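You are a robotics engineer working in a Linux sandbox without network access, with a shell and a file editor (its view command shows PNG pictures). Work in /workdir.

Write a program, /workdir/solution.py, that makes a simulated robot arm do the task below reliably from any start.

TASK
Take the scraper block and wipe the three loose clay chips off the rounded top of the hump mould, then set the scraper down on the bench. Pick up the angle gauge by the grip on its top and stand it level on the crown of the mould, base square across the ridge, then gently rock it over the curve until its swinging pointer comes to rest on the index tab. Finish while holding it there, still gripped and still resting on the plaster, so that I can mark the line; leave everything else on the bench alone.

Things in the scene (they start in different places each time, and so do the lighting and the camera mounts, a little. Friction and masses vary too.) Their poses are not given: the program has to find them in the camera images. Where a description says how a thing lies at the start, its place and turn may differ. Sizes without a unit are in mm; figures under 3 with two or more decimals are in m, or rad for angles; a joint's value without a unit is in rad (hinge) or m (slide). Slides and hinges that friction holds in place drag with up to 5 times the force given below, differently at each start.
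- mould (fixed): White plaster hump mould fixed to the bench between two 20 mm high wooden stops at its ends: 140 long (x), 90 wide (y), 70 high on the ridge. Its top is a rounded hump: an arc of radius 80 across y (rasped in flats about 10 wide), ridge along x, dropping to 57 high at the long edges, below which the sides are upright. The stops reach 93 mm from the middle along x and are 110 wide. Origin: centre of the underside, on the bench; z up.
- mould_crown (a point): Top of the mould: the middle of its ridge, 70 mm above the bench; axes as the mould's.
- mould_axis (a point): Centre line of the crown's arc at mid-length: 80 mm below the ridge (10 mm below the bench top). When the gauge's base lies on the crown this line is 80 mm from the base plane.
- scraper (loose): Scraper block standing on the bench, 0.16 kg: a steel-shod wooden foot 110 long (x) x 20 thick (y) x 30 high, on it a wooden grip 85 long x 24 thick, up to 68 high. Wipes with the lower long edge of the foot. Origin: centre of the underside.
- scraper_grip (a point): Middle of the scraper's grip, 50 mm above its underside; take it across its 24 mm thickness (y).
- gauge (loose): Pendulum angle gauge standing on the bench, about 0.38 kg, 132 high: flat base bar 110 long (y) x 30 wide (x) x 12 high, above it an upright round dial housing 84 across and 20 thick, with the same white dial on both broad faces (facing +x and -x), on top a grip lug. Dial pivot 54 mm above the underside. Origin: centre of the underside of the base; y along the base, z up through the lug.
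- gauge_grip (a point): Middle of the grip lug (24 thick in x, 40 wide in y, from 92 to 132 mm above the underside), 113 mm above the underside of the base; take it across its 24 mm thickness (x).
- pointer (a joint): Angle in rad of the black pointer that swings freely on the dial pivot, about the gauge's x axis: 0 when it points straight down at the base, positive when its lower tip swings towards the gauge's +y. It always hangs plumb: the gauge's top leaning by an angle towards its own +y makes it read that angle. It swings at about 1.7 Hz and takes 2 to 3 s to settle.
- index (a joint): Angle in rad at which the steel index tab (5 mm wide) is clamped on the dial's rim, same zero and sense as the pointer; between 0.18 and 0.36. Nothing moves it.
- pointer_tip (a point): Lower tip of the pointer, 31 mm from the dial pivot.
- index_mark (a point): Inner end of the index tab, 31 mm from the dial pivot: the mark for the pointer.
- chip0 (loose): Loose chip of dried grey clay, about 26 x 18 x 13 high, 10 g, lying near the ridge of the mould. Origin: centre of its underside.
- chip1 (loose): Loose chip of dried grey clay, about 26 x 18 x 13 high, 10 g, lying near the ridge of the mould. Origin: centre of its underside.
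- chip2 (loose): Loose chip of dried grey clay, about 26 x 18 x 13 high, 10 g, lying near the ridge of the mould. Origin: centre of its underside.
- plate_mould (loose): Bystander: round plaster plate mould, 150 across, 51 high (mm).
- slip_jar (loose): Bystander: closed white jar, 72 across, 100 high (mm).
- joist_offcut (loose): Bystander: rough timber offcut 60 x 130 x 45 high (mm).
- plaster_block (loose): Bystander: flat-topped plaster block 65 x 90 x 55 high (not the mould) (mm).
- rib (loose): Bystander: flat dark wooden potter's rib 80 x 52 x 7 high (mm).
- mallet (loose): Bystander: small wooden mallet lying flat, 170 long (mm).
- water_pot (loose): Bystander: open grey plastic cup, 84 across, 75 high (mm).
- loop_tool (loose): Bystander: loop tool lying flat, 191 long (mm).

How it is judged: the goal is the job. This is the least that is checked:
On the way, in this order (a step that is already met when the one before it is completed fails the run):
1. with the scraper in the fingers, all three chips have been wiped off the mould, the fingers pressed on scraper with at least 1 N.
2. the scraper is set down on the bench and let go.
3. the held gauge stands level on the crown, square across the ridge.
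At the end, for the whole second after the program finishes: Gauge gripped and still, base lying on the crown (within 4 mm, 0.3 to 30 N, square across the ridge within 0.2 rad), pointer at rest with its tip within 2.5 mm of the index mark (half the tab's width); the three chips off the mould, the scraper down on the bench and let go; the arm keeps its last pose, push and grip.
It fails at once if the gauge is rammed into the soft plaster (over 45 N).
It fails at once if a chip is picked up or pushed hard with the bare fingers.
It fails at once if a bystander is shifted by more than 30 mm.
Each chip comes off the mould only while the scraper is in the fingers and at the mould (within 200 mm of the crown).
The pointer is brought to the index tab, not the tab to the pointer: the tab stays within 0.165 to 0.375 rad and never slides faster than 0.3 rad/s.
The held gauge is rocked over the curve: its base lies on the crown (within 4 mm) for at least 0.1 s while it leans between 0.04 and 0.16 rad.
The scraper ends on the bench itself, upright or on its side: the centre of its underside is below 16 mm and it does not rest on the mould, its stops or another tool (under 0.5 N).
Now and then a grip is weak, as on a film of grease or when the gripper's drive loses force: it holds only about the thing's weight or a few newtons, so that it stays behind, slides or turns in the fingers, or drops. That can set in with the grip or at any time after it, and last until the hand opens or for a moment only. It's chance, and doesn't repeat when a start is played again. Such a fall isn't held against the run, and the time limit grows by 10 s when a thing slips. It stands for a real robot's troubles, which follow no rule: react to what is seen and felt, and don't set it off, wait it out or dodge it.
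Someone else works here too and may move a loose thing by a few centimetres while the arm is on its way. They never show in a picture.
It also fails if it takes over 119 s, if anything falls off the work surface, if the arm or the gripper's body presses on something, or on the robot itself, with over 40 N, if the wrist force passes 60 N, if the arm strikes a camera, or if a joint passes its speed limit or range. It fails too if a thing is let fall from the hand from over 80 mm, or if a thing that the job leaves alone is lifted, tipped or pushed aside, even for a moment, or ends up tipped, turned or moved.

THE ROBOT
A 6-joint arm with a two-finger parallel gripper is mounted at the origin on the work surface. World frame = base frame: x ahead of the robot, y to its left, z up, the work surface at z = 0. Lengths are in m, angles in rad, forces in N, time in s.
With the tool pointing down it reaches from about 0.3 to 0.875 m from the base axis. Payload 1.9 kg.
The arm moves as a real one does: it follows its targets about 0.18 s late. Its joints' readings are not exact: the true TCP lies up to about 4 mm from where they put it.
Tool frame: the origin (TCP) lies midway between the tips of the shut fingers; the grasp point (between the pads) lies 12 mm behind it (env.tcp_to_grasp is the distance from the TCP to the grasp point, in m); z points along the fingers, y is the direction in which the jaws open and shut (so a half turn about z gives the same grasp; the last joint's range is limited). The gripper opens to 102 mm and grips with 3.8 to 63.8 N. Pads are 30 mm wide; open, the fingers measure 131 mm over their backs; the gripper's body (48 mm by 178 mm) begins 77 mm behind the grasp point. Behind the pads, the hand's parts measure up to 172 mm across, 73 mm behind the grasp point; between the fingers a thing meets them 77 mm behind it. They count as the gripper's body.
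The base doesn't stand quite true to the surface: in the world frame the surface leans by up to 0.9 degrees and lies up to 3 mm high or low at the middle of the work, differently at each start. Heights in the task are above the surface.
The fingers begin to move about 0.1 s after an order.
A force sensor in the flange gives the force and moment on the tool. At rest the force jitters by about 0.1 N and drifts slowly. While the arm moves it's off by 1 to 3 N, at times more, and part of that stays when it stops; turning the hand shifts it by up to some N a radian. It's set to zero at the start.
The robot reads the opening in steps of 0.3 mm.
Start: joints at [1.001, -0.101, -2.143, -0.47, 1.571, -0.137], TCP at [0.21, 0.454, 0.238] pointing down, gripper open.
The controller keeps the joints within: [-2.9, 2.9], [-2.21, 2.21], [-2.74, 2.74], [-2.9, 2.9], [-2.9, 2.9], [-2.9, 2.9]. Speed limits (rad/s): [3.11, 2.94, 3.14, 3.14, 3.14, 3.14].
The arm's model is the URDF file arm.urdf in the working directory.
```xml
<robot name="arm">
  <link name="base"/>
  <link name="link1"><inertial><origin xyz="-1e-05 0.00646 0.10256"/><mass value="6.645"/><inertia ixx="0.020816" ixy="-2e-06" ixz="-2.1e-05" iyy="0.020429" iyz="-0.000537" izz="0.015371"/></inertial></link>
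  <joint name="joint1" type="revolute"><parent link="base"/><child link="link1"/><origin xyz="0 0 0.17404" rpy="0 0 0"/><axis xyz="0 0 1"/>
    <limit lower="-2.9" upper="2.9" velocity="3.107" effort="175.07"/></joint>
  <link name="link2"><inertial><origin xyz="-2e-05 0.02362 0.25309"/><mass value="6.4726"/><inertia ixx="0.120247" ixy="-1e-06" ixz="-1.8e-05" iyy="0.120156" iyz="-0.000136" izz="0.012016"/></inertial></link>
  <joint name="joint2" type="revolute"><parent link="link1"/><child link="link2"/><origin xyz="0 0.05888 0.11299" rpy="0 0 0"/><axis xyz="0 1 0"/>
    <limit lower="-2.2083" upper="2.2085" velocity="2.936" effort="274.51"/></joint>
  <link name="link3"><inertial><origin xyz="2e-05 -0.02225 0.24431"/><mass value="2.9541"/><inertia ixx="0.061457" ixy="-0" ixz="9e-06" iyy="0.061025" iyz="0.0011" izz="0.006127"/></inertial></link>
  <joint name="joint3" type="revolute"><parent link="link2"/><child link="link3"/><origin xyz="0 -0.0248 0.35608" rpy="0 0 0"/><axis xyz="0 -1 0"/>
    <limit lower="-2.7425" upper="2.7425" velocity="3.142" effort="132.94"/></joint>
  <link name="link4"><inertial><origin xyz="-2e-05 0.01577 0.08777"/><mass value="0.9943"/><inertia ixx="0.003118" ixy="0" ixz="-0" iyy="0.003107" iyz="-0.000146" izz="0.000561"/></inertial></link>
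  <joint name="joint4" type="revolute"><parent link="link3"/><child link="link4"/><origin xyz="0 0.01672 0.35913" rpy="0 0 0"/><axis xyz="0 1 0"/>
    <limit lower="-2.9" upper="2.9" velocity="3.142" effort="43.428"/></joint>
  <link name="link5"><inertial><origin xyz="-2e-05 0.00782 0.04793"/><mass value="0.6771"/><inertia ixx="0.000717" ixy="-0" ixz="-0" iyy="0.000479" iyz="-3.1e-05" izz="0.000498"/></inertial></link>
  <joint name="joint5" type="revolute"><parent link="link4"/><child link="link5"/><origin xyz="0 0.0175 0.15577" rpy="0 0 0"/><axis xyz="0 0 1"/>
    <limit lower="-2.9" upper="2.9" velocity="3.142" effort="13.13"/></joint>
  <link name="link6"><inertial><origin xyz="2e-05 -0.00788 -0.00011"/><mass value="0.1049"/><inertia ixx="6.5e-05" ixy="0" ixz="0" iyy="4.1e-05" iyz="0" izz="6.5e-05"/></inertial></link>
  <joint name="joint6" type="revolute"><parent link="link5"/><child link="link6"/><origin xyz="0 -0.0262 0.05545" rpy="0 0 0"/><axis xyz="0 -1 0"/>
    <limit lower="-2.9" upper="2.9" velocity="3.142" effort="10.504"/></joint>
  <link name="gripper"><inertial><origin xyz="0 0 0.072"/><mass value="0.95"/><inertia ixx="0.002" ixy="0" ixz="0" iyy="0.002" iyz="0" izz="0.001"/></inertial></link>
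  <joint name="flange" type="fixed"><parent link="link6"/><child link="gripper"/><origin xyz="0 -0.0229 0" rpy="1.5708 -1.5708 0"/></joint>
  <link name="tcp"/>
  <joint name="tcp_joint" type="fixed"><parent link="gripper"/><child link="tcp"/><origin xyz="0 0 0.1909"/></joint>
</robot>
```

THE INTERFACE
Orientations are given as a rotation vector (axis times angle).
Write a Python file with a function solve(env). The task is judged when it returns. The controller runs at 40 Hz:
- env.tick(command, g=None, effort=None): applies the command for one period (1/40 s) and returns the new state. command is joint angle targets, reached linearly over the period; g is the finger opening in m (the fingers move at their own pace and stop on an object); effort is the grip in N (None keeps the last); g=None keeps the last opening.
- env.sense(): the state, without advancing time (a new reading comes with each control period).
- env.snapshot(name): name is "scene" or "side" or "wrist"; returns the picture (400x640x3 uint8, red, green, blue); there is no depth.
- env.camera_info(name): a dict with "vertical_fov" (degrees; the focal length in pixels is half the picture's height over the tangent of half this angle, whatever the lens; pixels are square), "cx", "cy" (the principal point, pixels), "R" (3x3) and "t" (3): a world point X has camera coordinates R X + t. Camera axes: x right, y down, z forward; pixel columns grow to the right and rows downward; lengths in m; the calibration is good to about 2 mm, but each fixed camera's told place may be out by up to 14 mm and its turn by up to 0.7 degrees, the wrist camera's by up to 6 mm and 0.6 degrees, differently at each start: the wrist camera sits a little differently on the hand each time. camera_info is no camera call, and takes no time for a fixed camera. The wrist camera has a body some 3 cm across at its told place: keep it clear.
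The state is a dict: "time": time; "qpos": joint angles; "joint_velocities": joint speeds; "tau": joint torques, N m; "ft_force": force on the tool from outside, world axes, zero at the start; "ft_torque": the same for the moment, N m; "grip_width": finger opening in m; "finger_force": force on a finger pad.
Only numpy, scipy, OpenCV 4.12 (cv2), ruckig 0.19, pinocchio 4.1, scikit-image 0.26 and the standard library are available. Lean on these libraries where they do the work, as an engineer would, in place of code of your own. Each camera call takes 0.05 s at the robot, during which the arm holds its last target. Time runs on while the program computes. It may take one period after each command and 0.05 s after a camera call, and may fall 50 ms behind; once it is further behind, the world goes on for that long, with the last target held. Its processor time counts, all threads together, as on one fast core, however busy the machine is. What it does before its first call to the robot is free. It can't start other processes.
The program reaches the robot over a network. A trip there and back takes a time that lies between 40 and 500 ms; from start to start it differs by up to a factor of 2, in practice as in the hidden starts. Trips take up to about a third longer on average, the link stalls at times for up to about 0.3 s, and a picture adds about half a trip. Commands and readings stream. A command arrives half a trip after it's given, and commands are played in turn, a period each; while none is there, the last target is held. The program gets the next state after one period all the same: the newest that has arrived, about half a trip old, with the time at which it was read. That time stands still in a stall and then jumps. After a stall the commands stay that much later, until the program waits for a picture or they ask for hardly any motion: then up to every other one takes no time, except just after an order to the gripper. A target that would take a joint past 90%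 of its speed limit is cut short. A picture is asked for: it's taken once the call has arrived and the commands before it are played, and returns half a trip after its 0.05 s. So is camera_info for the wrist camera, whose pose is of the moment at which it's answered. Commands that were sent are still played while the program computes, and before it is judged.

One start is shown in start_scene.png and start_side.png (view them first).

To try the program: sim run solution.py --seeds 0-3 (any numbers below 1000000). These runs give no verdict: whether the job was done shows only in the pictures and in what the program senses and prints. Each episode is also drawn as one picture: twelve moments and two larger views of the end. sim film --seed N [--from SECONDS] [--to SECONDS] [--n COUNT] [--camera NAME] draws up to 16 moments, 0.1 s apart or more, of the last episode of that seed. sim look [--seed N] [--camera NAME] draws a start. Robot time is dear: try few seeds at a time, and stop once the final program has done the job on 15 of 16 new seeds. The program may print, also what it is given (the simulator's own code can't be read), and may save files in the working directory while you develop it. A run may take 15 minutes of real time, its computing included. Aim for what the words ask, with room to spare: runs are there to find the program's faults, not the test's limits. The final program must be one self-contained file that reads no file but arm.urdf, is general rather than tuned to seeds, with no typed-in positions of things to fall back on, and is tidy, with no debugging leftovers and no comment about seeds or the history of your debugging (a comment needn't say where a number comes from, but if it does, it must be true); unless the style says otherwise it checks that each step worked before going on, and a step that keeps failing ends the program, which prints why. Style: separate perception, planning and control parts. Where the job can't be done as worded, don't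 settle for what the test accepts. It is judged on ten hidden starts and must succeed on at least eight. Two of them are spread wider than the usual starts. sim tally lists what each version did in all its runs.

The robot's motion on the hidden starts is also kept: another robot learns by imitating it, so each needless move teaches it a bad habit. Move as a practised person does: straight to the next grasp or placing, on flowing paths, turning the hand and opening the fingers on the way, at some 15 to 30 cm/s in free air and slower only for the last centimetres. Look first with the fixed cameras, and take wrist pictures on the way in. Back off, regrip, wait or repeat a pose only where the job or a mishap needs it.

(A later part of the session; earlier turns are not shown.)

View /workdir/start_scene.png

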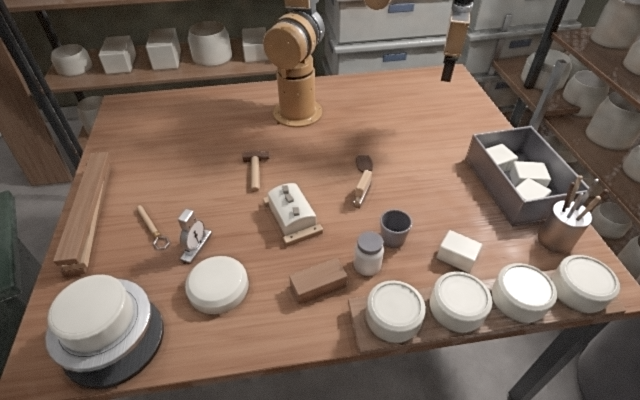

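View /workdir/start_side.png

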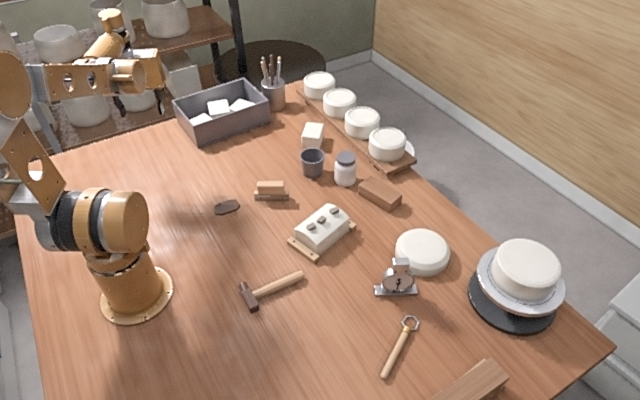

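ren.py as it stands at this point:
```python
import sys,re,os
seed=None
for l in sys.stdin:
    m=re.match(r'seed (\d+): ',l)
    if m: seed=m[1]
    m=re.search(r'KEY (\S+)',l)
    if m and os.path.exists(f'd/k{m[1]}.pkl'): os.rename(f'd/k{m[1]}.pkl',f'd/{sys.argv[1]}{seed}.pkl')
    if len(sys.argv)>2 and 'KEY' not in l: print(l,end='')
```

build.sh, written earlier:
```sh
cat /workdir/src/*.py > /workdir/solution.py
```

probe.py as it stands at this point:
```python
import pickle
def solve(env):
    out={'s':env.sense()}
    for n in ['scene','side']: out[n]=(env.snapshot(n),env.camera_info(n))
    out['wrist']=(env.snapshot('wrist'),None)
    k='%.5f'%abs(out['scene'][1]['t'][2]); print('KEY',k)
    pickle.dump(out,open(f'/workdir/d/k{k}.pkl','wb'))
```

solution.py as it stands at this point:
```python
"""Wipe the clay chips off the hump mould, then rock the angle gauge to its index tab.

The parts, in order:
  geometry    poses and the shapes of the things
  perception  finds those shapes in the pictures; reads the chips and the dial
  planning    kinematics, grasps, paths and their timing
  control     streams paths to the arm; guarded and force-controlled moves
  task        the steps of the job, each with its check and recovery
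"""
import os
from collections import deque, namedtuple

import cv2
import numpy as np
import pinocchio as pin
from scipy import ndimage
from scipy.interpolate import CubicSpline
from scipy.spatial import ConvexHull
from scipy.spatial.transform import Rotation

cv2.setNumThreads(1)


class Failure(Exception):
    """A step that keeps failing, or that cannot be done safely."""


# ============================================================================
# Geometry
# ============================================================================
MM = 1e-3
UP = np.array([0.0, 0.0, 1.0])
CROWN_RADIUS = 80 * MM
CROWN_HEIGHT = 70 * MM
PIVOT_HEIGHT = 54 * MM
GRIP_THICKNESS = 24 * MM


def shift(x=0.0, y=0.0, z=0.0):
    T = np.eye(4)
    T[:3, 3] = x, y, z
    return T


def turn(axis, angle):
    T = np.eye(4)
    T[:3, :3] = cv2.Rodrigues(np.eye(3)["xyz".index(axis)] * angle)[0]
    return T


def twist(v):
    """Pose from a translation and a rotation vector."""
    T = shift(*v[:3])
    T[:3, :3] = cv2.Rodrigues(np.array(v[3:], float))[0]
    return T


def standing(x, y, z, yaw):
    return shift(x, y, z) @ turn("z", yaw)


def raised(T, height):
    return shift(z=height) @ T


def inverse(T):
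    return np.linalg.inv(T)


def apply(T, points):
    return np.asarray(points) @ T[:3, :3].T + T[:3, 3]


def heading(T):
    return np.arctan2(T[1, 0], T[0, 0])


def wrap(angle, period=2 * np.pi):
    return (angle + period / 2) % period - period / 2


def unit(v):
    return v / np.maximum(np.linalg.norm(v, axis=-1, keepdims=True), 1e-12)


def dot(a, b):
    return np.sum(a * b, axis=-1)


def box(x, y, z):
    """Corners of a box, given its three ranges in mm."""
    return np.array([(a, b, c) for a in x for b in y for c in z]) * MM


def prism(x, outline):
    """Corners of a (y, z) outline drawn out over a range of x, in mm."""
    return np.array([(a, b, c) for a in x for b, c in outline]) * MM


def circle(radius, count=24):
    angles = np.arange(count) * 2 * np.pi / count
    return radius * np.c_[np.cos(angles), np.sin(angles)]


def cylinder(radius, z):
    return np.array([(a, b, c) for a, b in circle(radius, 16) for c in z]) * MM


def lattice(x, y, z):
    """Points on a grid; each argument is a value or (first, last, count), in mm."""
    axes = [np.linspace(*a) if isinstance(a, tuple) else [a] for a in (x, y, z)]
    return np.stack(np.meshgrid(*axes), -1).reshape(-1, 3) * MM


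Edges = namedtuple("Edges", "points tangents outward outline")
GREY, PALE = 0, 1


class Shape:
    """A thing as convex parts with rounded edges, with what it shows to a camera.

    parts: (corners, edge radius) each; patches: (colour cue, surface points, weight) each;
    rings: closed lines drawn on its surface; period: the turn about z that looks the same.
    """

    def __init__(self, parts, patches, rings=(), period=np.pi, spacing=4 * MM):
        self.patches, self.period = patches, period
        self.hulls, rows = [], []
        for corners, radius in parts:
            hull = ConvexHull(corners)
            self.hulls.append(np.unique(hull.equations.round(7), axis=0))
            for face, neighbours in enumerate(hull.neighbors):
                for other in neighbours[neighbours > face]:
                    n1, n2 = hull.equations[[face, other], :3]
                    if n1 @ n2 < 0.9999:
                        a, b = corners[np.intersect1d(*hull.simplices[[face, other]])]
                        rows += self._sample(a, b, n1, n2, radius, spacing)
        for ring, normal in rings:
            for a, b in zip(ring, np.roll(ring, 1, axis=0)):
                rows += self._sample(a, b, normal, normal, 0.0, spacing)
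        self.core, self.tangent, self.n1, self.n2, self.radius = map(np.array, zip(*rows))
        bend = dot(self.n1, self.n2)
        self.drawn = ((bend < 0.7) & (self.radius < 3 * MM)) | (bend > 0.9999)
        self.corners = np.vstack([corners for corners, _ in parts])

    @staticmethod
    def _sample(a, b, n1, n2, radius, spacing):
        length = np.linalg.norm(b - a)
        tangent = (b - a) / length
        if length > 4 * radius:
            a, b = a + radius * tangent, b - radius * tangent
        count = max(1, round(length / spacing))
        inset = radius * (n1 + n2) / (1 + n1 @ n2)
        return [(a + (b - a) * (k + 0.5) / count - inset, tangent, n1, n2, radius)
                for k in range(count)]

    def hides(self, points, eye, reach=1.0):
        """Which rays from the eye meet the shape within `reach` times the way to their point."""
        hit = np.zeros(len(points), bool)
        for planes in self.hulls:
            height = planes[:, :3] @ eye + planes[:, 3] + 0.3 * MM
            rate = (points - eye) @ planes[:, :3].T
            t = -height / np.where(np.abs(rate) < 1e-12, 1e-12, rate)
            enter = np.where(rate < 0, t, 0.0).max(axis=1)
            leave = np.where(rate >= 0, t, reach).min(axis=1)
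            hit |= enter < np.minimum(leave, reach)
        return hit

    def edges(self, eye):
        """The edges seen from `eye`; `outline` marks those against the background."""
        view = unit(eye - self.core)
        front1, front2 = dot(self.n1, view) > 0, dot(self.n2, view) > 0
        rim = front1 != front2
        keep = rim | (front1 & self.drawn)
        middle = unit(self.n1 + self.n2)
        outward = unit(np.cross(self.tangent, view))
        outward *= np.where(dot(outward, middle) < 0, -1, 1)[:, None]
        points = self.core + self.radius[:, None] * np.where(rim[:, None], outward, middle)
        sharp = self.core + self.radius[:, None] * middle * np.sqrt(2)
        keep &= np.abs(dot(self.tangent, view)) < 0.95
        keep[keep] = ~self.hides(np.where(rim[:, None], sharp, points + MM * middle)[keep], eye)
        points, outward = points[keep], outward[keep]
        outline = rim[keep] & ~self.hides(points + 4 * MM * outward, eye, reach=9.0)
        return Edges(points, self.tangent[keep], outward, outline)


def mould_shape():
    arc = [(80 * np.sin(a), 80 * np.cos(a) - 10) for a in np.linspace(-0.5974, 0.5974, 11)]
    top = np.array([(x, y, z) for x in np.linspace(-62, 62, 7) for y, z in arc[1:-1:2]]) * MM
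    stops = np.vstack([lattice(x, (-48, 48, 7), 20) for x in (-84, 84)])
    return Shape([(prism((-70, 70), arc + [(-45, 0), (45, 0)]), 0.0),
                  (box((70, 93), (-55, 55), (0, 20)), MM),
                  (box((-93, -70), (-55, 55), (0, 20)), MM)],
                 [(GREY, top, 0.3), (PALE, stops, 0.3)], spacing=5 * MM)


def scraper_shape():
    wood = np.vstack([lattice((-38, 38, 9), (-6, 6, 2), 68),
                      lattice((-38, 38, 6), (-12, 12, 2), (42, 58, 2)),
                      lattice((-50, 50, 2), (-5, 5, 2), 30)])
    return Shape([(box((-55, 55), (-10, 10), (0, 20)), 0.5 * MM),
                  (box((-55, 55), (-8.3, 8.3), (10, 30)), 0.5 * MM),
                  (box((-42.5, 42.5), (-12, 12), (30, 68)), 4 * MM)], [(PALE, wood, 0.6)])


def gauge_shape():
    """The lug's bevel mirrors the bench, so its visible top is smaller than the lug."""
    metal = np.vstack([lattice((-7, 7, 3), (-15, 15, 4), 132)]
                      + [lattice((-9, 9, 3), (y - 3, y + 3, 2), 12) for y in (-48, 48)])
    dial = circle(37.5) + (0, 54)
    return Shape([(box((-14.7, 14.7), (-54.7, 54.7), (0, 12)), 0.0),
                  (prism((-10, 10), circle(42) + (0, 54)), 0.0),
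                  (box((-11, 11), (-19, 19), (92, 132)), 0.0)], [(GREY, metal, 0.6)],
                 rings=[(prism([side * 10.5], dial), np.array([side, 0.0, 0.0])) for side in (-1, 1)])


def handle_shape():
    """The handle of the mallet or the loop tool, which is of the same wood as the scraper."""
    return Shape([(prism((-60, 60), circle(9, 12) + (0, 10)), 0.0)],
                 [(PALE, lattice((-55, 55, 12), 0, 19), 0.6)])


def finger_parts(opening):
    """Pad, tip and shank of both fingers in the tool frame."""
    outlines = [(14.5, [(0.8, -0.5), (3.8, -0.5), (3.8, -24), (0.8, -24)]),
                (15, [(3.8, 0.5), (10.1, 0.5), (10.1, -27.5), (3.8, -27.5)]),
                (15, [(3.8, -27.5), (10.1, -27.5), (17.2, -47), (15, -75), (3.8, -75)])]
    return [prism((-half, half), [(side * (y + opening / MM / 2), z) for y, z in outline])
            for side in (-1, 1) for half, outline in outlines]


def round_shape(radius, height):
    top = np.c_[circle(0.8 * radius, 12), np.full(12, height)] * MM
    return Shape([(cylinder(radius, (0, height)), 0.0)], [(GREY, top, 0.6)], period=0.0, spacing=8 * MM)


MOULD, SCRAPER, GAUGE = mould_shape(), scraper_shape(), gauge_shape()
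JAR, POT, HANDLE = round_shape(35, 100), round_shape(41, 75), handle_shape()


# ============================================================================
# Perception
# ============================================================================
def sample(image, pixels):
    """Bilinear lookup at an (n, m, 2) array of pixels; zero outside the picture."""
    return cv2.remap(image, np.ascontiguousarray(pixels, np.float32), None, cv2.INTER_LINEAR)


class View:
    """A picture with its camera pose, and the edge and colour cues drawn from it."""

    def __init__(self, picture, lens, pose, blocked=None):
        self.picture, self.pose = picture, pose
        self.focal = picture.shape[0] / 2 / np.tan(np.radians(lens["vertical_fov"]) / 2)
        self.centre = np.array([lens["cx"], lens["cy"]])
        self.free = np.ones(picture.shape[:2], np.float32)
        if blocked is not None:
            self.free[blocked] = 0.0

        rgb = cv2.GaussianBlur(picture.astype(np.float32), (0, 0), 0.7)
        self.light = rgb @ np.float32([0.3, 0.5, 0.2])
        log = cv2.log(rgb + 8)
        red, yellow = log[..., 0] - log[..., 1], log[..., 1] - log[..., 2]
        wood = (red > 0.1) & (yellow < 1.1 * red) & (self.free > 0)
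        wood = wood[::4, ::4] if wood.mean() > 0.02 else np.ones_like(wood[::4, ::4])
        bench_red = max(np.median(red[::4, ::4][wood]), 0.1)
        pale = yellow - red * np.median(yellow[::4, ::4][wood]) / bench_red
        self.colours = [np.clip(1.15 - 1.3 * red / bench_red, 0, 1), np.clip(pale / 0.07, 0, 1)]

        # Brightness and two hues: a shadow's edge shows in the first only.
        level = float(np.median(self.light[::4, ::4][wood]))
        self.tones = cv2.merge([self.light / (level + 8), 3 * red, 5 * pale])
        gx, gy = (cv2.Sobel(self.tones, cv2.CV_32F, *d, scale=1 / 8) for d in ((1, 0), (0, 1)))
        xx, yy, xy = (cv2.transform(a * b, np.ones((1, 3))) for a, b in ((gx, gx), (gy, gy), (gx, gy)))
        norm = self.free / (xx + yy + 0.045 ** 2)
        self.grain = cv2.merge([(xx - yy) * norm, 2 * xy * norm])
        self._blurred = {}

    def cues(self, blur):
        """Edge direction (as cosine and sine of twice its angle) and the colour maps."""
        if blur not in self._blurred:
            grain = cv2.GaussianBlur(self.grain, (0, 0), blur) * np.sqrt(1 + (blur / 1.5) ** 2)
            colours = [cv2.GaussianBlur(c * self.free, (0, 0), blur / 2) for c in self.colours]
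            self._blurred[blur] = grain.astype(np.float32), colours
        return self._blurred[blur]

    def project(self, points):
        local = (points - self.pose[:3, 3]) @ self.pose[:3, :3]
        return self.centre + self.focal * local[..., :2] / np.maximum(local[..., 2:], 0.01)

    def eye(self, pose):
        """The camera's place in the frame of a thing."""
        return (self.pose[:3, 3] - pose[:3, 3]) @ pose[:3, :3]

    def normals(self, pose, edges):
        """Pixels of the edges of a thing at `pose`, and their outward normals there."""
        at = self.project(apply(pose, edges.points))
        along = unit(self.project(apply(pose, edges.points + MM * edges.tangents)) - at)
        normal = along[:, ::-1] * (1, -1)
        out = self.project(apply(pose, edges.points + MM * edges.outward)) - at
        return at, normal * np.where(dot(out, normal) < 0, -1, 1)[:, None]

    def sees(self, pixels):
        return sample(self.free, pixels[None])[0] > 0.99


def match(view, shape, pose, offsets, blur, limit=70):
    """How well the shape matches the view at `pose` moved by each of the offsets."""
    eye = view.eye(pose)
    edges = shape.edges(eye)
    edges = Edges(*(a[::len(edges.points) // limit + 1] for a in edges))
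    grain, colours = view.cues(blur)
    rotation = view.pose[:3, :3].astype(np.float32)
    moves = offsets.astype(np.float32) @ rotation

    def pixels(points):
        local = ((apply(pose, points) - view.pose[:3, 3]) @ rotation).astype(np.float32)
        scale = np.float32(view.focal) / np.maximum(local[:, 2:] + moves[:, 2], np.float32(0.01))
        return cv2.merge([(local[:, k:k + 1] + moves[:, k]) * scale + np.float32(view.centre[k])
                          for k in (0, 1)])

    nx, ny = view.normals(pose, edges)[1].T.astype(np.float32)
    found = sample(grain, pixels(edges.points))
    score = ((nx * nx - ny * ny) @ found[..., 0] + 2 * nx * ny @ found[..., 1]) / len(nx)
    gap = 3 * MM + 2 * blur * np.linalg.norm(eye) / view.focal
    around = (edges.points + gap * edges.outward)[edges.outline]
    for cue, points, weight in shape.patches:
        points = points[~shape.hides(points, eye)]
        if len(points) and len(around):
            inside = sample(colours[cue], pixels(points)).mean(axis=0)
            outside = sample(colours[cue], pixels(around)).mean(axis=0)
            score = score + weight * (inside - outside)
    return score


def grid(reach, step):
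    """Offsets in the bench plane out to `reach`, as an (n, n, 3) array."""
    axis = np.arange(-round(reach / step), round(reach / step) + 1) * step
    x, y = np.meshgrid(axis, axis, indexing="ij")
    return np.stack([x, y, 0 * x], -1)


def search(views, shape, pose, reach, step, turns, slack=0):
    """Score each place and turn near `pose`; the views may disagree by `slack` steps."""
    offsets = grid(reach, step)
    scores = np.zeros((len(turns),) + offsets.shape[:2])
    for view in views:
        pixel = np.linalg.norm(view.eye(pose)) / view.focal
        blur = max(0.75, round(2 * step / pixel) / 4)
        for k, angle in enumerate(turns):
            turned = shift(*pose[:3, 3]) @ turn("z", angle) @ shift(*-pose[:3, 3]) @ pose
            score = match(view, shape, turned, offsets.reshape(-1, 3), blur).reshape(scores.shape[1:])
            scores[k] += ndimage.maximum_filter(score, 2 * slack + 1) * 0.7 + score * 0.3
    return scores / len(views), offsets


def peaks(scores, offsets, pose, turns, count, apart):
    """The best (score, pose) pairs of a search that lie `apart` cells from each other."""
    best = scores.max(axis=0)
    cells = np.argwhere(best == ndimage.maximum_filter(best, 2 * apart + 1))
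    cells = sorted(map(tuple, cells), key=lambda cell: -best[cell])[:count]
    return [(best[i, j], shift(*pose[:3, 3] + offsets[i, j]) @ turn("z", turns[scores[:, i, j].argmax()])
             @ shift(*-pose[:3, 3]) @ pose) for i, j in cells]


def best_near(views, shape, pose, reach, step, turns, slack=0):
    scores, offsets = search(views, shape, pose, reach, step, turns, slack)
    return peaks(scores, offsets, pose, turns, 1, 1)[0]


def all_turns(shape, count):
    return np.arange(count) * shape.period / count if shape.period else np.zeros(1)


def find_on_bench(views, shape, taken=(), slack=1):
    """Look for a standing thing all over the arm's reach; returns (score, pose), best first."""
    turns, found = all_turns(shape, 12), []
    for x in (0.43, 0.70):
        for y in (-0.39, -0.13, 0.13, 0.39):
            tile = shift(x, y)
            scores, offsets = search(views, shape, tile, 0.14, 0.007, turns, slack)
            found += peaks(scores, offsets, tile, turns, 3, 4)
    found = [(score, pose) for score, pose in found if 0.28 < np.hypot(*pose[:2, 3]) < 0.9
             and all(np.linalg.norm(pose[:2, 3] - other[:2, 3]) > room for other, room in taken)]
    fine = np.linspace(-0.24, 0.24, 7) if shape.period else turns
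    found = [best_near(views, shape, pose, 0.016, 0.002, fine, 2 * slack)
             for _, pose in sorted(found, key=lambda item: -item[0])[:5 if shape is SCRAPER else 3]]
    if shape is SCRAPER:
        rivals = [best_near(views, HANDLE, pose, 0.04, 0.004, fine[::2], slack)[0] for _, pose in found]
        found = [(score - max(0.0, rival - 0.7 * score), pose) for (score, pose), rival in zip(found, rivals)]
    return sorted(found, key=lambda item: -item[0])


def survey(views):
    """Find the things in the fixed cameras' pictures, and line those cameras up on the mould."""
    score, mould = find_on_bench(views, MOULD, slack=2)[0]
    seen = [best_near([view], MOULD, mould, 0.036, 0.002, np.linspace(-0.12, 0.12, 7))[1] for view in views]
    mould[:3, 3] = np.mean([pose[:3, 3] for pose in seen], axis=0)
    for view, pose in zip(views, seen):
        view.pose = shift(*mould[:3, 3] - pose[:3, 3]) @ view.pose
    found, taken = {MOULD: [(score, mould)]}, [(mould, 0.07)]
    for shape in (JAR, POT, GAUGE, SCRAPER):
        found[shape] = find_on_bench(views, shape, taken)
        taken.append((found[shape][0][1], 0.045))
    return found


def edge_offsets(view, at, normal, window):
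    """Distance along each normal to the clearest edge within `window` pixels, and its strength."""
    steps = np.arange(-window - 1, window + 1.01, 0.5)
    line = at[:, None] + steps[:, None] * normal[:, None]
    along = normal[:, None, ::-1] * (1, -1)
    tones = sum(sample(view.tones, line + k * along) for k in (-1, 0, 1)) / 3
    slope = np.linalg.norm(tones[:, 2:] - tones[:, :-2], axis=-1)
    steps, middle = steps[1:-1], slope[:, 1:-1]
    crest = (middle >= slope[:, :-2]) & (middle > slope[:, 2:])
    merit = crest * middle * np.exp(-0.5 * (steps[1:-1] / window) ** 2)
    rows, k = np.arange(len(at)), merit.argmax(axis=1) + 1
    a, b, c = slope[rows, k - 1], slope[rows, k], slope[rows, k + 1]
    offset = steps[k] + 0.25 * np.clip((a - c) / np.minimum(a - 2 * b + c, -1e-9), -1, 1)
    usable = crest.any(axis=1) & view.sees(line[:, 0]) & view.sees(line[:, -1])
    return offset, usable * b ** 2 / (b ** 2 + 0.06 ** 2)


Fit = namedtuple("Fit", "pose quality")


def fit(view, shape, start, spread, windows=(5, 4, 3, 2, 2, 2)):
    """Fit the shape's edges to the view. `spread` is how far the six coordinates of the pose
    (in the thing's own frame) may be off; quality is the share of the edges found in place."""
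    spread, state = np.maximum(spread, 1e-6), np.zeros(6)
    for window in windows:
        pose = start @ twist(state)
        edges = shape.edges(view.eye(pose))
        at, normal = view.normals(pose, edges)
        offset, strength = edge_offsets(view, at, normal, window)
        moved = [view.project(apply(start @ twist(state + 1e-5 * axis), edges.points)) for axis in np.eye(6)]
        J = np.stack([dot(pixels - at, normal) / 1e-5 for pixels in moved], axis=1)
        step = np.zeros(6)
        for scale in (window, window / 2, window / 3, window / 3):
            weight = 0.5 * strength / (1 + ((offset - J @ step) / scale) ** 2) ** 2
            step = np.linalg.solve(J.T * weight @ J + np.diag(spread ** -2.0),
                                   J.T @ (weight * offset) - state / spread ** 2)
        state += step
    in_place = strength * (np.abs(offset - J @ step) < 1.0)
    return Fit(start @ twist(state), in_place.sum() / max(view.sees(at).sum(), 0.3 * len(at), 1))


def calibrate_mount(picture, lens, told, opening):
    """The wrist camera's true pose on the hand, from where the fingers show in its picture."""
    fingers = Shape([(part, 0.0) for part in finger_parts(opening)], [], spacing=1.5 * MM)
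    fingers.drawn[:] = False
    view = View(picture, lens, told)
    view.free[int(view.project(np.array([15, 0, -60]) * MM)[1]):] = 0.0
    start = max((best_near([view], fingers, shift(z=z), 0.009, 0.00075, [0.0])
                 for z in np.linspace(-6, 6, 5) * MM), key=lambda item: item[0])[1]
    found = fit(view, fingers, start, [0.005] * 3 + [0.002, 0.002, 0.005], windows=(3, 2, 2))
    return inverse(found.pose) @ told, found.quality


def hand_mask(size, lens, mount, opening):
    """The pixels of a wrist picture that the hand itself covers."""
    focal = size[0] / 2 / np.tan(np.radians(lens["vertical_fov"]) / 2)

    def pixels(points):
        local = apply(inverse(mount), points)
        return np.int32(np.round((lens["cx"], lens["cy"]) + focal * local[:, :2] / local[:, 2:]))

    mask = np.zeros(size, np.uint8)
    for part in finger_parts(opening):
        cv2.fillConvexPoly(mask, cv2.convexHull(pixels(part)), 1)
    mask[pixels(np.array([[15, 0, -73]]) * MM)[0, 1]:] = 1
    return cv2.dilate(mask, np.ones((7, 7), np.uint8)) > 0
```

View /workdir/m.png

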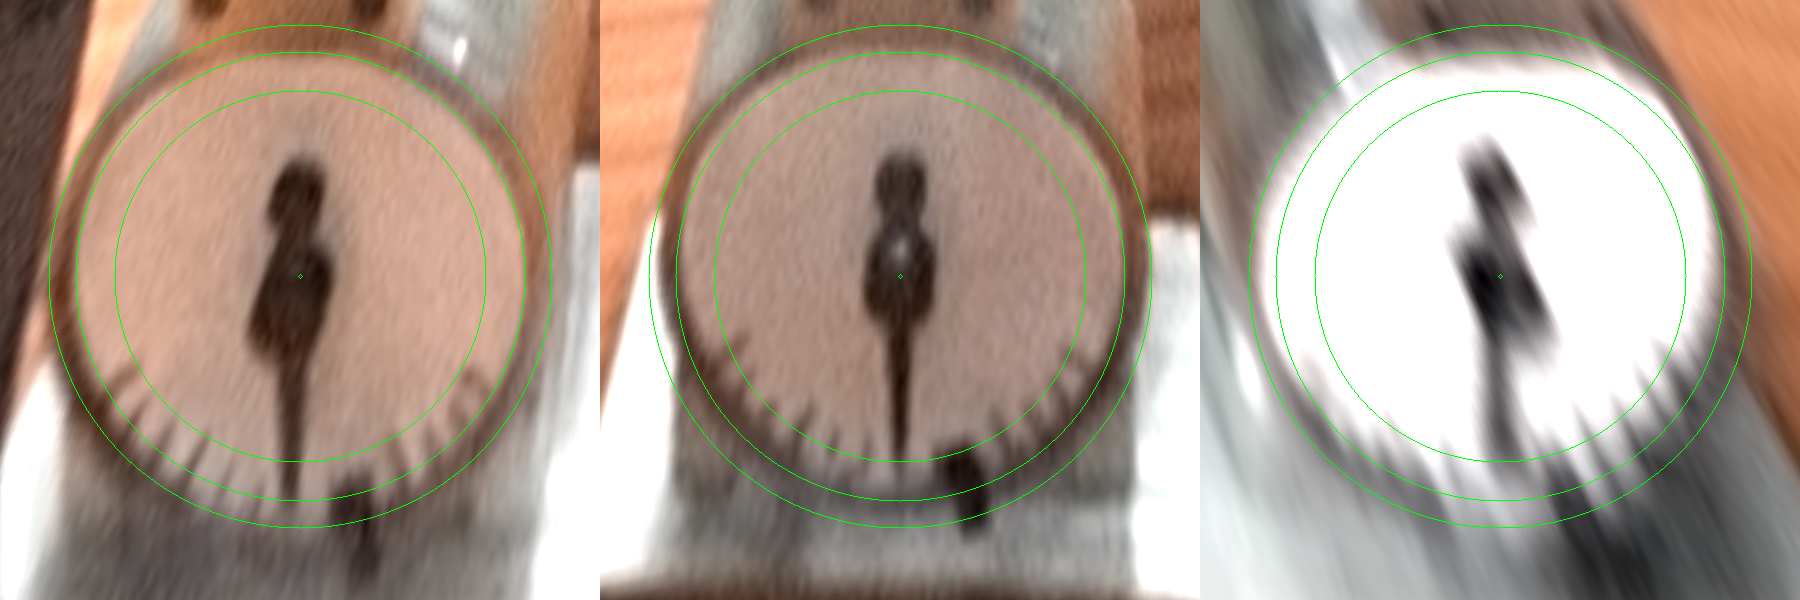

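```bash
cd /workdir; cat >> src/2perc.py <<'E'
def locate(view, shape, guess, reach, swing=0.4, height=0.004):
    """Find a thing that stands within `reach` of the guess and `height` of its level."""
    if reach > 0.01:
        guess = best_near([view], shape, guess, reach, 0.004, np.arange(-swing, swing + 0.01, 0.1))[1]
    guess = best_near([view], shape, guess, 0.006, 0.0015, np.linspace(-0.06, 0.06, 5))[1]
    pose, quality = fit(view, shape, guess, [0.01, 0.01, height, 0.003, 0.003, 0.1])
    return Fit(standing(*pose[:3, 3], heading(pose)), quality)


def locate_in_hand(view, shape, hand, held):
    """Find a held thing, which can have slid and turned between the pads.
    `held` is its last known pose in the tool frame; so is the pose returned."""
    pivot = hand @ shift(z=-0.012)
    at_rest = inverse(pivot) @ hand @ held
    slides = grid(0.024, 0.0015).reshape(-1, 3)[:, (0, 2, 1)]
    best = (-np.inf, None)
    for angle in np.arange(-0.48, 0.49, 0.04):
        pose = pivot @ turn("y", angle) @ at_rest
        score = match(view, shape, pose, slides @ hand[:3, :3].T, 1.25)
        score -= 4 * np.linalg.norm(slides, axis=1) + 0.3 * abs(angle)
        if score.max() > best[0]:
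            best = score.max(), shift(*hand[:3, :3] @ slides[score.argmax()]) @ pose
    across = np.abs(held[1, :3]) > 0.5
    spread = np.r_[np.where(across, 0.001, 0.004), np.where(across, 0.03, 0.003)]
    pose, quality = fit(view, shape, best[1], spread, windows=(3, 3, 2, 2))
    return Fit(inverse(hand) @ pose, quality)


def find_chips(view, mould):
    """Points (x, y in the mould's frame) of its top that clay covers, and the share in view."""
    x, y = np.meshgrid(np.arange(-67, 68) * MM, np.arange(-42, 43) * MM, indexing="ij")
    top = np.sqrt(CROWN_RADIUS ** 2 - y ** 2) + CROWN_HEIGHT - CROWN_RADIUS
    pixels = view.project(apply(mould, np.stack([x, y, top], -1)))
    free = sample(view.free, pixels) > 0.99
    light = np.log(sample(view.light, pixels) + 8)
    light[~free] = np.median(light[free]) if free.any() else 0.0
    plaster = ndimage.grey_closing(light, size=(1, 51), mode="reflect")
    clay = ndimage.binary_opening(free & (plaster - light > 0.16), np.ones((9, 9)))
    return np.c_[x[clay], y[clay]], free.mean()


def read_dial(view, gauge):
    """The angle from the pointer to the index tab (positive towards the gauge's +y),
    and how clearly the tab stands out."""
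    cell = 0.25
    y, z = np.meshgrid(np.arange(-30, 30, cell), np.arange(-50, 30, cell), indexing="ij")
    face = np.full_like(y, 12.0 * np.sign(view.eye(gauge)[0]))
    light = sample(view.light, view.project(apply(gauge, np.stack([face, y, z], -1) * MM + PIVOT_HEIGHT * UP)))
    dark = 1 - np.clip(light / np.median(light[np.hypot(y, z) < 28]), 0, 1)

    pointer = ((np.hypot(y, z) < 5.5) | (np.hypot(y, z - 14) < 4)
               | ((np.abs(y) < 2.2 + z / 25) & (z > -30) & (z < 14))).astype(np.float32)
    margin = int(6 / cell)
    window = (np.abs(y[:, 0]) < 11), (z[0] > -27) & (z[0] < 21)
    i0, j0 = window[0].argmax() - margin, window[1].argmax() - margin
    template = pointer[np.ix_(*window)]
    area = dark[i0:i0 + template.shape[0] + 2 * margin, j0:j0 + template.shape[1] + 2 * margin]
    likeness = cv2.matchTemplate(area.astype(np.float32), template, cv2.TM_CCOEFF_NORMED)
    pivot = (np.array(np.unravel_index(likeness.argmax(), likeness.shape)) - margin) * cell

    angles = np.arange(-0.56, 0.561, 0.005)
    radii = np.linspace(31.5, 36, 10)[:, None]
    at = [(pivot[0] + radii * np.sin(angles) - y[0, 0]) / cell, (pivot[1] - radii * np.cos(angles) - z[0, 0]) / cell]
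    rim = ndimage.map_coordinates(dark, at, order=1).mean(axis=0)
    tab = ndimage.uniform_filter1d(rim, 27)
    lead = np.where((np.abs(angles) > 0.14) & (np.abs(angles) < 0.41), tab - tab[::-1], 0.0)
    clearness = lead.max() if likeness.max() > 0.5 else 0.0
    near = np.abs(angles - angles[lead.argmax()]) < 0.04
    return angles[np.argmax(np.where(near, tab, -1))], clearness


E
cat > src/3plan.py <<'E'
# ============================================================================
# Planning
# ============================================================================
PERIOD = 1 / 40
FREE_SPEED, NEAR_SPEED = 0.28, 0.08
POINT_DOWN = turn("x", np.pi)
HALF_TURN = turn("z", np.pi)
OPENING = 0.054
SKIM = 2.5 * MM

# The hand in the frame of the thing it holds.
GRASP = {SCRAPER: shift(z=0.0385) @ POINT_DOWN,
         GAUGE: shift(z=0.1015) @ turn("z", np.pi / 2) @ POINT_DOWN}
# For keeping clear of a thing: the axis and half length of its footprint, the radius round that, its height.
BULK = {MOULD: (0, 0.05, 0.07, 0.085), SCRAPER: (0, 0.045, 0.014, 0.068), GAUGE: (1, 0.042, 0.018, 0.132),
        JAR: (0, 0.0, 0.036, 0.100), POT: (0, 0.0, 0.042, 0.075)}
LOW_THINGS = 0.055


class Kinematics:
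    def __init__(self):
        path = os.path.join(os.path.dirname(os.path.abspath(__file__)), "arm.urdf")
        self.model = pin.buildModelFromUrdf(path if os.path.exists(path) else "arm.urdf")
        self.data = self.model.createData()
        self.tcp = self.model.getFrameId("tcp")

    def hand(self, q):
        pin.framesForwardKinematics(self.model, self.data, np.asarray(q, float))
        return self.data.oMf[self.tcp].homogeneous.copy()

    def joints(self, hand, near):
        """Joint angles for a pose of the hand, on the branch of `near`."""
        q = np.array(near, float)
        for _ in range(30):
            now = self.hand(q)
            error = np.r_[hand[:3, 3] - now[:3, 3], pin.log3(hand[:3, :3] @ now[:3, :3].T)]
            if np.abs(error).max() < 1e-6:
                if np.all(np.abs(q) < self.model.upperPositionLimit - 0.02):
                    return q
                break
            J = pin.computeFrameJacobian(self.model, self.data, q, self.tcp, pin.LOCAL_WORLD_ALIGNED)
            step = np.linalg.solve(J.T @ J + 1e-6 * np.eye(6), J.T @ error)
            q += step * min(1.0, 0.4 / np.abs(step).max())
        raise Failure(f"the hand cannot reach {hand[:3, 3].round(3)}")


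def bearing(hand):
    """The first joint's angle that puts the hand there, roughly: the arm is offset sideways."""
    return np.arctan2(hand[1, 3], hand[0, 3]) - 0.019 / np.hypot(*hand[:2, 3])


def to_coordinates(hand):
    """(x, y, z, yaw, lean about x, lean about y), with the yaw the last joint can take."""
    axis = np.cross(UP, -hand[:3, 2])
    lean = unit(axis) * np.arctan2(np.linalg.norm(axis), -hand[2, 2])
    yaw = heading(twist(np.r_[0, 0, 0, -lean]) @ hand)
    return np.r_[hand[:3, 3], bearing(hand) + wrap(yaw - bearing(hand)), lean[:2]]


def to_hand(c):
    return twist([*c[:3], c[4], c[5], 0.0]) @ turn("z", c[3]) @ POINT_DOWN


def wrist_turn(hand):
    return to_coordinates(hand)[3] - bearing(hand)


def facing(pose, tool, before, after=None):
    """The pose or its half turn, whichever lets a hand at `pose @ tool` turn least on its way
    from the hand pose `before` and on to the hand pose `after` (or its half turn)."""
    def cost(option):
        hand = option @ tool
        yaw = to_coordinates(hand)[3]
        total = abs(yaw - to_coordinates(before)[3]) + 10 * max(0.0, abs(wrist_turn(hand)) - 2.2)
        if after is not None:
            total += min(abs(to_coordinates(h)[3] - yaw) for h in (after, after @ HALF_TURN)
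                         if abs(wrist_turn(h)) < 2.2)
        return total
    return min((pose, pose @ HALF_TURN), key=cost)


def progress(length, angle, speed):
    """A jerk-limited run from 0 to 1, a value per period, and the periods it takes to speed up."""
    move, result = InputParameter(1), Trajectory(1)
    move.target_position = [1.0]
    rate = min(speed / max(length, 1e-4), 1.5 / max(angle, 1e-4))
    push = min(min(0.9, 5 * speed) / max(length, 1e-4), 4.5 / max(angle, 1e-4))
    move.max_velocity, move.max_acceleration, move.max_jerk = [rate], [push], [7 * push]
    Ruckig(1).calculate(move, result)
    times = np.linspace(0, result.duration, int(result.duration / PERIOD) + 2)
    run = np.array([result.at_time(t)[0][0] for t in times])
    steps = np.diff(run)
    return run, int(np.argmax(steps > 0.97 * steps.max()))


def flowing_path(start, legs):
    """Coordinates of the hand for each period. A leg is (pose or list of poses, speed);
    each begins while the one before it slows down, which rounds the corners."""
    here, steps, last_ramp = start, np.zeros((0, 6)), 0
    for poses, speed in legs:
        line = np.array([here] + [to_coordinates(p) for p in np.reshape(poses, (-1, 4, 4))])
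        lengths = np.linalg.norm(np.diff(line[:, :3], axis=0), axis=1)
        angles = np.linalg.norm(np.diff(line[:, 3:], axis=0), axis=1)
        knots = np.r_[0, np.cumsum(lengths + 0.05 * angles)]
        if knots[-1] < 1e-5:
            continue
        keep = np.r_[True, np.diff(knots) > 1e-6]
        run, ramp = progress(lengths.sum(), angles.sum(), speed)
        new = np.diff(PchipInterpolator(knots[keep] / knots[-1], line[keep])(run), axis=0)
        overlap = min(ramp, last_ramp, len(steps))
        steps = np.vstack([steps, np.zeros((len(new) - overlap, 6))])
        steps[-len(new):] += new
        here, last_ramp = line[-1], ramp
    return start + np.cumsum(steps, axis=0)


def gap(points, shape, pose):
    """Least distance in plan from the points to a thing."""
    axis, half, radius, _ = BULK[shape]
    offset = np.reshape(points, (-1, 3))[:, :2] - pose[:2, 3]
    along = np.clip(offset @ pose[:2, axis], -half, half)
    return np.linalg.norm(offset - along[:, None] * pose[:2, axis], axis=1).min() - radius


def clear_height(things, start, end, width):
    """Height above the bench at which something `width` in radius passes from start to end."""
    line = np.linspace(start[:3, 3], end[:3, 3], 30)
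    return 0.022 + max([LOW_THINGS] + [BULK[shape][3] for shape, pose in things.items()
                                       if gap(line, shape, pose) < width + 0.025])


def over(start, end, level, speed=FREE_SPEED):
    """Legs from start to end that cross no lower than `level`."""
    legs = [(raised(start, level - start[2, 3]), speed)] if start[2, 3] < level - MM else []
    if end[2, 3] < level - MM:
        legs.append((raised(end, level - end[2, 3]), speed))
    return legs + [(end, speed)]


def dial_viewpoint(gauge, mount, things, hand):
    """Hand poses, best first, that show the wrist camera a dial face on the way to the grasp."""
    options = []
    for side in (-1, 1):
        sight = gauge[:3, 0] * side * np.sin(0.68) + UP * np.cos(0.68)
        pose = gauge @ turn("y", 0.35 * side) @ GRASP[GAUGE]
        eye = gauge[:3, 3] + PIVOT_HEIGHT * UP + 0.32 * sight + 0.035 * pose[:3, 0]
        pose[:3, 3] = eye - pose[:3, :3] @ mount[:3, 3]
        cost = np.linalg.norm(pose[:3, 3] - hand[:3, 3])
        for shape, other in things.items():
            ray = gauge[:3, 3] + sight * np.linspace(0.01, BULK[shape][3] - 0.015, 8)[:, None] / sight[2]
            cost += shape is not GAUGE and gap(ray, shape, other) < 0.005
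        cost += 2 * (not 0.3 < np.hypot(*pose[:2, 3]) < 0.8)
        options.append((cost, pose))
    return [pose for _, pose in sorted(options, key=lambda option: option[0])]


def wiping_side(mould, things):
    """Towards which side (the sign of the mould's y) there is most room for the chips."""
    def room(side):
        landing = apply(mould, lattice((-55, 55, 5), (50 * side, 85 * side, 2), 0))
        return min(gap(landing, shape, pose) for shape, pose in things.items() if shape is not MOULD)
    return max((-1, 1), key=room)


def wiping_stroke(mould, side, chips):
    """Poses of the scraper as its leading edge skims the arc, from behind the chips to the far edge."""
    middle = np.clip((chips[:, 0].min() + chips[:, 0].max()) / 2, -0.02, 0.02) if len(chips) else 0.0
    first = np.clip((side * chips[:, 1]).min() - 0.022, -0.055, -0.04) if len(chips) else -0.046
    sole = np.linspace(-0.01, 0.01, 11)
    poses = []
    for y in np.linspace(first, 0.038, 16):
        lean = 0.3 * np.clip((y + 0.005) / 0.043, 0, 1)
        under = np.clip(y + sole * np.cos(lean), -0.045, 0.045)
        z = np.max(np.sqrt(CROWN_RADIUS ** 2 - under ** 2) + sole * np.sin(lean)) + CROWN_HEIGHT - CROWN_RADIUS
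        poses.append(mould @ shift(middle, side * y, z + SKIM) @ turn("x", -side * lean))
    return poses


def rocked(stand, lean):
    """The gauge, rolled without sliding from `stand` on the crown until it leans towards its +y."""
    return (stand @ shift(z=-CROWN_RADIUS) @ turn("x", -lean)
            @ shift(y=-CROWN_RADIUS * lean, z=CROWN_RADIUS))


E
cat > src/4ctrl.py <<'E'
# ============================================================================
# Control
# ============================================================================
class Mishap(Exception):
    """A step went wrong in a way that another try can mend."""


class Arm:
    def __init__(self, env, kinematics):
        self.env, self.kinematics = env, kinematics
        self.state = env.sense()
        self.q = np.array(self.state["qpos"])
        self.coordinates = to_coordinates(kinematics.hand(self.q))
        self.pushes = deque(maxlen=8)
        self.holding = False

    @property
    def target(self):
        return to_hand(self.coordinates)

    @property
    def hand(self):
        """The hand's pose by the newest joint readings."""
        return self.kinematics.hand(self.state["qpos"])

    def push(self, readings=2):
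        """Force with which the hand is pushed back along its fingers, before any taring."""
        return np.mean(list(self.pushes)[-readings:])

    def send(self, coordinates=None, opening=None, effort=None):
        if coordinates is not None:
            self.q = self.kinematics.joints(to_hand(coordinates), self.q)
            self.coordinates = coordinates
        self.state = self.env.tick(self.q, opening, effort)
        self.pushes.append(-self.hand[:3, 2] @ self.state["ft_force"])

    def wait(self, seconds):
        for _ in range(round(seconds / PERIOD)):
            self.send()

    def settle(self, tolerance=0.003):
        for _ in range(60):
            self.send()
            if np.abs(self.state["qpos"] - self.q).max() < tolerance:
                break

    def move(self, legs, opening=None):
        for coordinates in flowing_path(self.coordinates, legs):
            self.send(coordinates, opening)
            opening = None

    def picture(self, camera):
        picture = self.env.snapshot(camera)
        self.state = self.env.sense()
        return picture

    def close(self, effort):
        self.send(opening=0.0, effort=effort)
        widths = deque(maxlen=4)
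        for _ in range(100):
            self.send()
            widths.append(self.state["grip_width"])
            if len(widths) == 4 and np.ptp(widths) < 0.4 * MM and self.state["finger_force"] > 1.0:
                break
        self.holding = abs(self.state["grip_width"] - GRIP_THICKNESS) < 4 * MM
        return self.holding

    def open(self, opening):
        self.holding = False
        self.send(opening=opening)
        for _ in range(80):
            self.send()
            if self.state["grip_width"] > GRIP_THICKNESS + 5 * MM:
                return
        raise Failure("the fingers do not open")

    def touch_down(self, travel, speed, threshold=2.5):
        """Go down until the held thing meets something; returns the untouched force, or None."""
        free, start = self.push(6), self.coordinates
        for k in range(int((travel / speed + 0.6) / PERIOD)):
            self.send(start - np.eye(6)[2] * min(travel, (k + 1) * speed * PERIOD))
            if self.push() - free > threshold:
                return free
        return None


E
cat > src/5task.py <<'E'
class Job:
    def __init__(self, env):
        self.arm = Arm(env, Kinematics())
        self.env = env
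    def wrist_view(self):
        arm=self.arm
        arm.wait(0.2)
        picture = arm.picture("wrist")
        blocked = hand_mask(picture.shape[:2], self.lens, self.mount, arm.state["grip_width"])
        return View(picture, self.lens, arm.hand @ self.mount, blocked)
    def run(self):
        arm,env=self.arm,self.env
        def P(*a): print(round(arm.state['time'],2),*a)
        X=lambda T: np.r_[T[:3,3]*1000,heading(T)].round(3)
        def campose(c):
            C=np.eye(4);C[:3,:3]=c['R'];C[:3,3]=c['t'];return inverse(C)
        views=[]
        for n in('scene','side'):
            c=env.camera_info(n);views.append(View(arm.picture(n),c,campose(c)))
        self.lens=env.camera_info('wrist');pic=arm.picture('wrist')
        self.mount,q=calibrate_mount(pic,self.lens,inverse(arm.hand)@campose(self.lens),arm.state['grip_width'])
        things={k:v[0][1] for k,v in survey(views).items()}
        G=GRASP[SCRAPER]
        s=facing(things[SCRAPER],G,arm.target,things[MOULD]@G)
        look=raised(s@G@shift(x=-.012),.085)
        arm.move(over(arm.target,look,clear_height(things,arm.target,look,.05)),OPENING)
        s,q=locate(self.wrist_view(),SCRAPER,s,.06);P('scraper',X(s),q);things[SCRAPER]=s
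        arm.move([(raised(s@G,.045),.15),(s@G,.1)]);arm.wait(.1)
        P(arm.close(40),arm.state['grip_width'],arm.state['finger_force'])
        held=inverse(G);home=arm.target
        def inhand(v,sh,held):
            h,q=locate_in_hand(v,sh,arm.hand,held);d=h@shift(z=.04 if sh is SCRAPER else 0);e=held@shift(z=.04 if sh is SCRAPER else 0)
            P('inhand',((d-e)[:3,3]*1e3).round(1),Rotation.from_matrix(h[:3,:3]@held[:3,:3].T).as_rotvec().round(3),round(q,2))
        inhand(self.wrist_view(),SCRAPER,held)
        m=facing(things[MOULD],G,arm.target)
        near=np.sign(apply(inverse(m),s[:3,3])[1])
        look=m@shift(-.02,near*.08,.11)@G
        oth={k:v for k,v in things.items() if k is not SCRAPER}
        arm.move(over(arm.target,look,.0385+clear_height(oth,arm.target,look,.06)))
        v=self.wrist_view();inhand(v,SCRAPER,held)
        def hide(v):
            mask=np.zeros((400,640),np.uint8);cv2.fillConvexPoly(mask,cv2.convexHull(np.int32(v.project(apply(arm.hand@held,SCRAPER.corners)))),1)
            return View(v.picture,self.lens,v.pose,(v.free==0)|(cv2.dilate(mask,np.ones((9,9),np.uint8))>0))
        v=hide(v);m,q=locate(v,MOULD,m,.04,.2);things[MOULD]=m;chips,seen=find_chips(v,m);P('mould',X(m),q,len(chips),seen)
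        side=wiping_side(m,things);st=[p@G for p in wiping_stroke(m,side,chips)]
        top=raised(st[0],m[2,3]+.098+.0385-st[0][2,3])
        arm.move([(top,.25),(st[0],.1),(st[1:],.07),(raised(st[-1],.035),.2),(look,.25)])
        v=self.wrist_view();inhand(v,SCRAPER,held);v=hide(v);m2,q=locate(v,MOULD,m,0);chips,seen=find_chips(v,m);P('mould',X(m2),q,len(chips),seen)
        arm.move([(m@shift(z=.09)@G,.2),(m@shift(z=.076)@G,.05)]);arm.settle();arm.wait(.2)
        f=arm.touch_down(.012,.002);P('touch scraper',(arm.hand[2,3]-m[2,3]-.1085)*1e3);arm.wait(1);P((arm.hand[2,3]-m[2,3]-.1085)*1e3,(arm.target[2,3]-m[2,3]-.1085)*1e3,arm.push()-f)
        arm.move(over(arm.target,raised(home,.02),.0385+clear_height(oth,arm.target,home,.06))+[(raised(home,.002),.05)]);arm.settle()
        f=arm.touch_down(.006,.004);P('setdown',(arm.hand[2,3]-home[2,3])*1e3)
        arm.open(OPENING)
        G=GRASP[GAUGE];g=facing(things[GAUGE],G,arm.target,m@G@HALF_TURN)
        look=dial_viewpoint(g,self.mount,things,arm.target)[0]
        arm.move(over(arm.target,look,clear_height(things,arm.target,look,.05)))
        v=self.wrist_view();g,q=locate(v,GAUGE,g,.06);idx,c=read_dial(v,g);P('gauge',X(g),q,idx,c)
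        arm.move([(raised(g@G@shift(x=-.008),.062),FREE_SPEED)])
        g,q=locate(self.wrist_view(),GAUGE,g,.05,height=.001);P('gauge',X(g),q)
        arm.move([(raised(g@G,.04),.15),(g@G,.1)]);arm.wait(.1)
        P(arm.close(45),arm.state['grip_width'],arm.state['finger_force']);held=inverse(G)
        inhand(self.wrist_view(),GAUGE,held)
        stand=facing(m@shift(z=.07),G,arm.target);oth={k:v for k,v in things.items() if k is not GAUGE}
        arm.move(over(arm.target,raised(stand@G,.018),.1015+clear_height(oth,arm.target,stand,.06))+[(raised(stand@G,.006),.05)])
        inhand(self.wrist_view(),GAUGE,held);arm.wait(.2)
        f=arm.touch_down(.012,.002);z=arm.hand[2,3];P('touch gauge',(z-(stand@G)[2,3])*1e3);arm.wait(1);P((arm.hand[2,3]-z)*1e3,(arm.target[2,3]-z)*1e3,arm.push()-f)
        stand=arm.target@held;d=0
        for k in range(240):
            s=min(1,k/160);s=s*s*(3-2*s)
            d+=np.clip(arm.push()-f-7,-8,8)*0.00006*PERIOD
            arm.send(to_coordinates(rocked(stand,idx*s)@shift(z=d)@G))
            if k%20==0:P(round(idx*s,2),round(d*1e3,2),round(arm.push()-f,1),arm.state['ft_force'].round(1),arm.state['ft_torque'].round(2))
        inhand(self.wrist_view(),GAUGE,held);arm.picture('scene');arm.picture('side')

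def solve(env):
    Job(env).run()
E
sed -i 's/^from scipy.interpolate import CubicSpline/from scipy.interpolate import PchipInterpolator/; s/^from scipy import ndimage/from ruckig import InputParameter, Ruckig, Trajectory\nfrom scipy import ndimage/' src/0head.py
cat > tail.py <<'E'

_solve=solve
def solve(env):
    import pickle, traceback
    np.set_printoptions(precision=3,suppress=True,linewidth=170)
    class W:
        tcp_to_grasp=env.tcp_to_grasp
        def __init__(s): s.log=[];s.pics=[];s.info={};s.ev=[]
        def tick(s,c,g=None,effort=None):
            r=env.tick(c,g,effort);s.log.append((np.array(c),g,effort,r));return r
        def sense(s): return env.sense()
        def snapshot(s,n):
            p=env.snapshot(n);s.pics.append((n,p,env.sense(),len(s.log)));return p
        def camera_info(s,n):
            s.info[n]=env.camera_info(n);return s.info[n]
    w=W()
    for name in ('locate','locate_in_hand','read_dial','find_chips','calibrate_mount'):
        def wrapf(f,name=name):
            def g(*a,**k):
                r=f(*a,**k)
                S={MOULD:'MOULD',SCRAPER:'SCRAPER',GAUGE:'GAUGE'}
                v=a[0]
                w.ev.append((name,len(w.pics)-1,(v.pose.copy(),np.packbits(v.free==0)) if isinstance(v,View) else None,[S[x] if isinstance(x,Shape) else x for x in a[1:]],k,tuple(r)))
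                return r
            return g
        globals()[name]=wrapf(globals()[name])
    try: _solve(w)
    except Exception: print(traceback.format_exc())
    k='%.5f'%abs(w.info['scene']['t'][2]); print('KEY',k)
    pickle.dump(dict(log=w.log,pics=w.pics,info=w.info,ev=w.ev),open(f'/workdir/d/k{k}.pkl','wb'))
E
cat > run.sh <<'E'
cd /workdir; sh build.sh; cat solution.py tail.py > dev.py; sim run dev.py --seeds $1 | python ren.py r v
E
sh run.sh 0-1
```

```text
seed 0: ran (26.76 s, 2.56 s of it while the program computed)
  peaks (forces smoothed over 0.04 s; joint_speed as a share of its limit): {'wrist_N': 6.36, 'joint_speed': 0.39}
  printed:
    6.06 scraper [481.337 393.17    0.327  -0.716] 0.4974849600540964
    8.07 True 0.023908 39.923781752586365
    8.69 inhand [-2. -0. -4.] [ 0.     0.014 -0.   ] 0.51
    11.2 inhand [-3.  -0.   1.4] [-0.     0.036  0.   ] 0.54
    11.2 mould [539.022  80.816   6.985  -0.289] 0.5223904461927817 2909 0.9703703703703703
    15.66 inhand [-3.1 -0.   1.7] [-0.     0.036  0.   ] 0.58
    15.66 mould [538.722  80.145   7.993  -0.302] 0.5134486205188941 425 0.960958605664488
    24.06 touch scraper -5.656811895077107
    Traceback (most recent call last):
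      File "/workdir/dev.py", line 920, in solve
        try: _solve(w)
             ~~~~~~^^^
      File "/workdir/dev.py", line 893, in solve
        Job(env).run()
        ~~~~~~~~~~~~^^
      File "/workdir/dev.py", line 867, in run
        f=arm.touch_down(.012,.002);P('touch scraper',(arm.hand[2,3]-m[2,3]-.1085)*1e3);arm.wait(1);P((arm.hand[2,3]-m[2,3]-.1085)*1e3,(arm.target[2,3]-m[2,3]-.1085)*1e3,arm.push()-f)
                                                                                                                                                                          ~~~~~~~~~~^~
    TypeError: unsupported operand type(s) for -: 'float' and 'NoneType'
    
seed 1: ran (27.36 s, 2.67 s of it while the program computed)
  peaks (forces smoothed over 0.04 s; joint_speed as a share of its limit): {'wrist_N': 4.61, 'joint_speed': 0.61}
  printed:
    7.28 scraper [ 472.708 -269.154    2.295    1.706] 0.6832687204534357
    9.16 True 0.023908 39.79528069496155
    9.72 inhand [ 0.8 -0.4 -0.9] [ 0.    -0.001 -0.   ] 0.56
    12.31 inhand [-3.5 -0.  -0. ] [-0.    -0.039 -0.   ] 0.16
    12.31 mould [638.733  34.276   0.948   0.252] 0.6550480011970766 2253 1.0
    16.43 inhand [-3.1  0.  -0. ] [-0.   -0.08  0.  ] 0.15
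    16.43 mould [637.341  32.545   0.379   0.259] 0.6694765312727108 2241 1.0
    24.86 touch scraper -5.992516772458948
    Traceback (most recent call last):
      File "/workdir/dev.py", line 920, in solve
        try: _solve(w)
             ~~~~~~^^^
      File "/workdir/dev.py", line 893, in solve
        Job(env).run()
        ~~~~~~~~~~~~^^
      File "/workdir/dev.py", line 867, in run
        f=arm.touch_down(.012,.002);P('touch scraper',(arm.hand[2,3]-m[2,3]-.1085)*1e3);arm.wait(1);P((arm.hand[2,3]-m[2,3]-.1085)*1e3,(arm.target[2,3]-m[2,3]-.1085)*1e3,arm.push()-f)
                                                                                                                                                                          ~~~~~~~~~~^~
    TypeError: unsupported operand type(s) for -: 'float' and 'NoneType'
    
seed 0 drawn, picture: /workdir/pics/film_29_0.png
seed 1 drawn, picture: /workdir/pics/film_29_1.png
2 run
```

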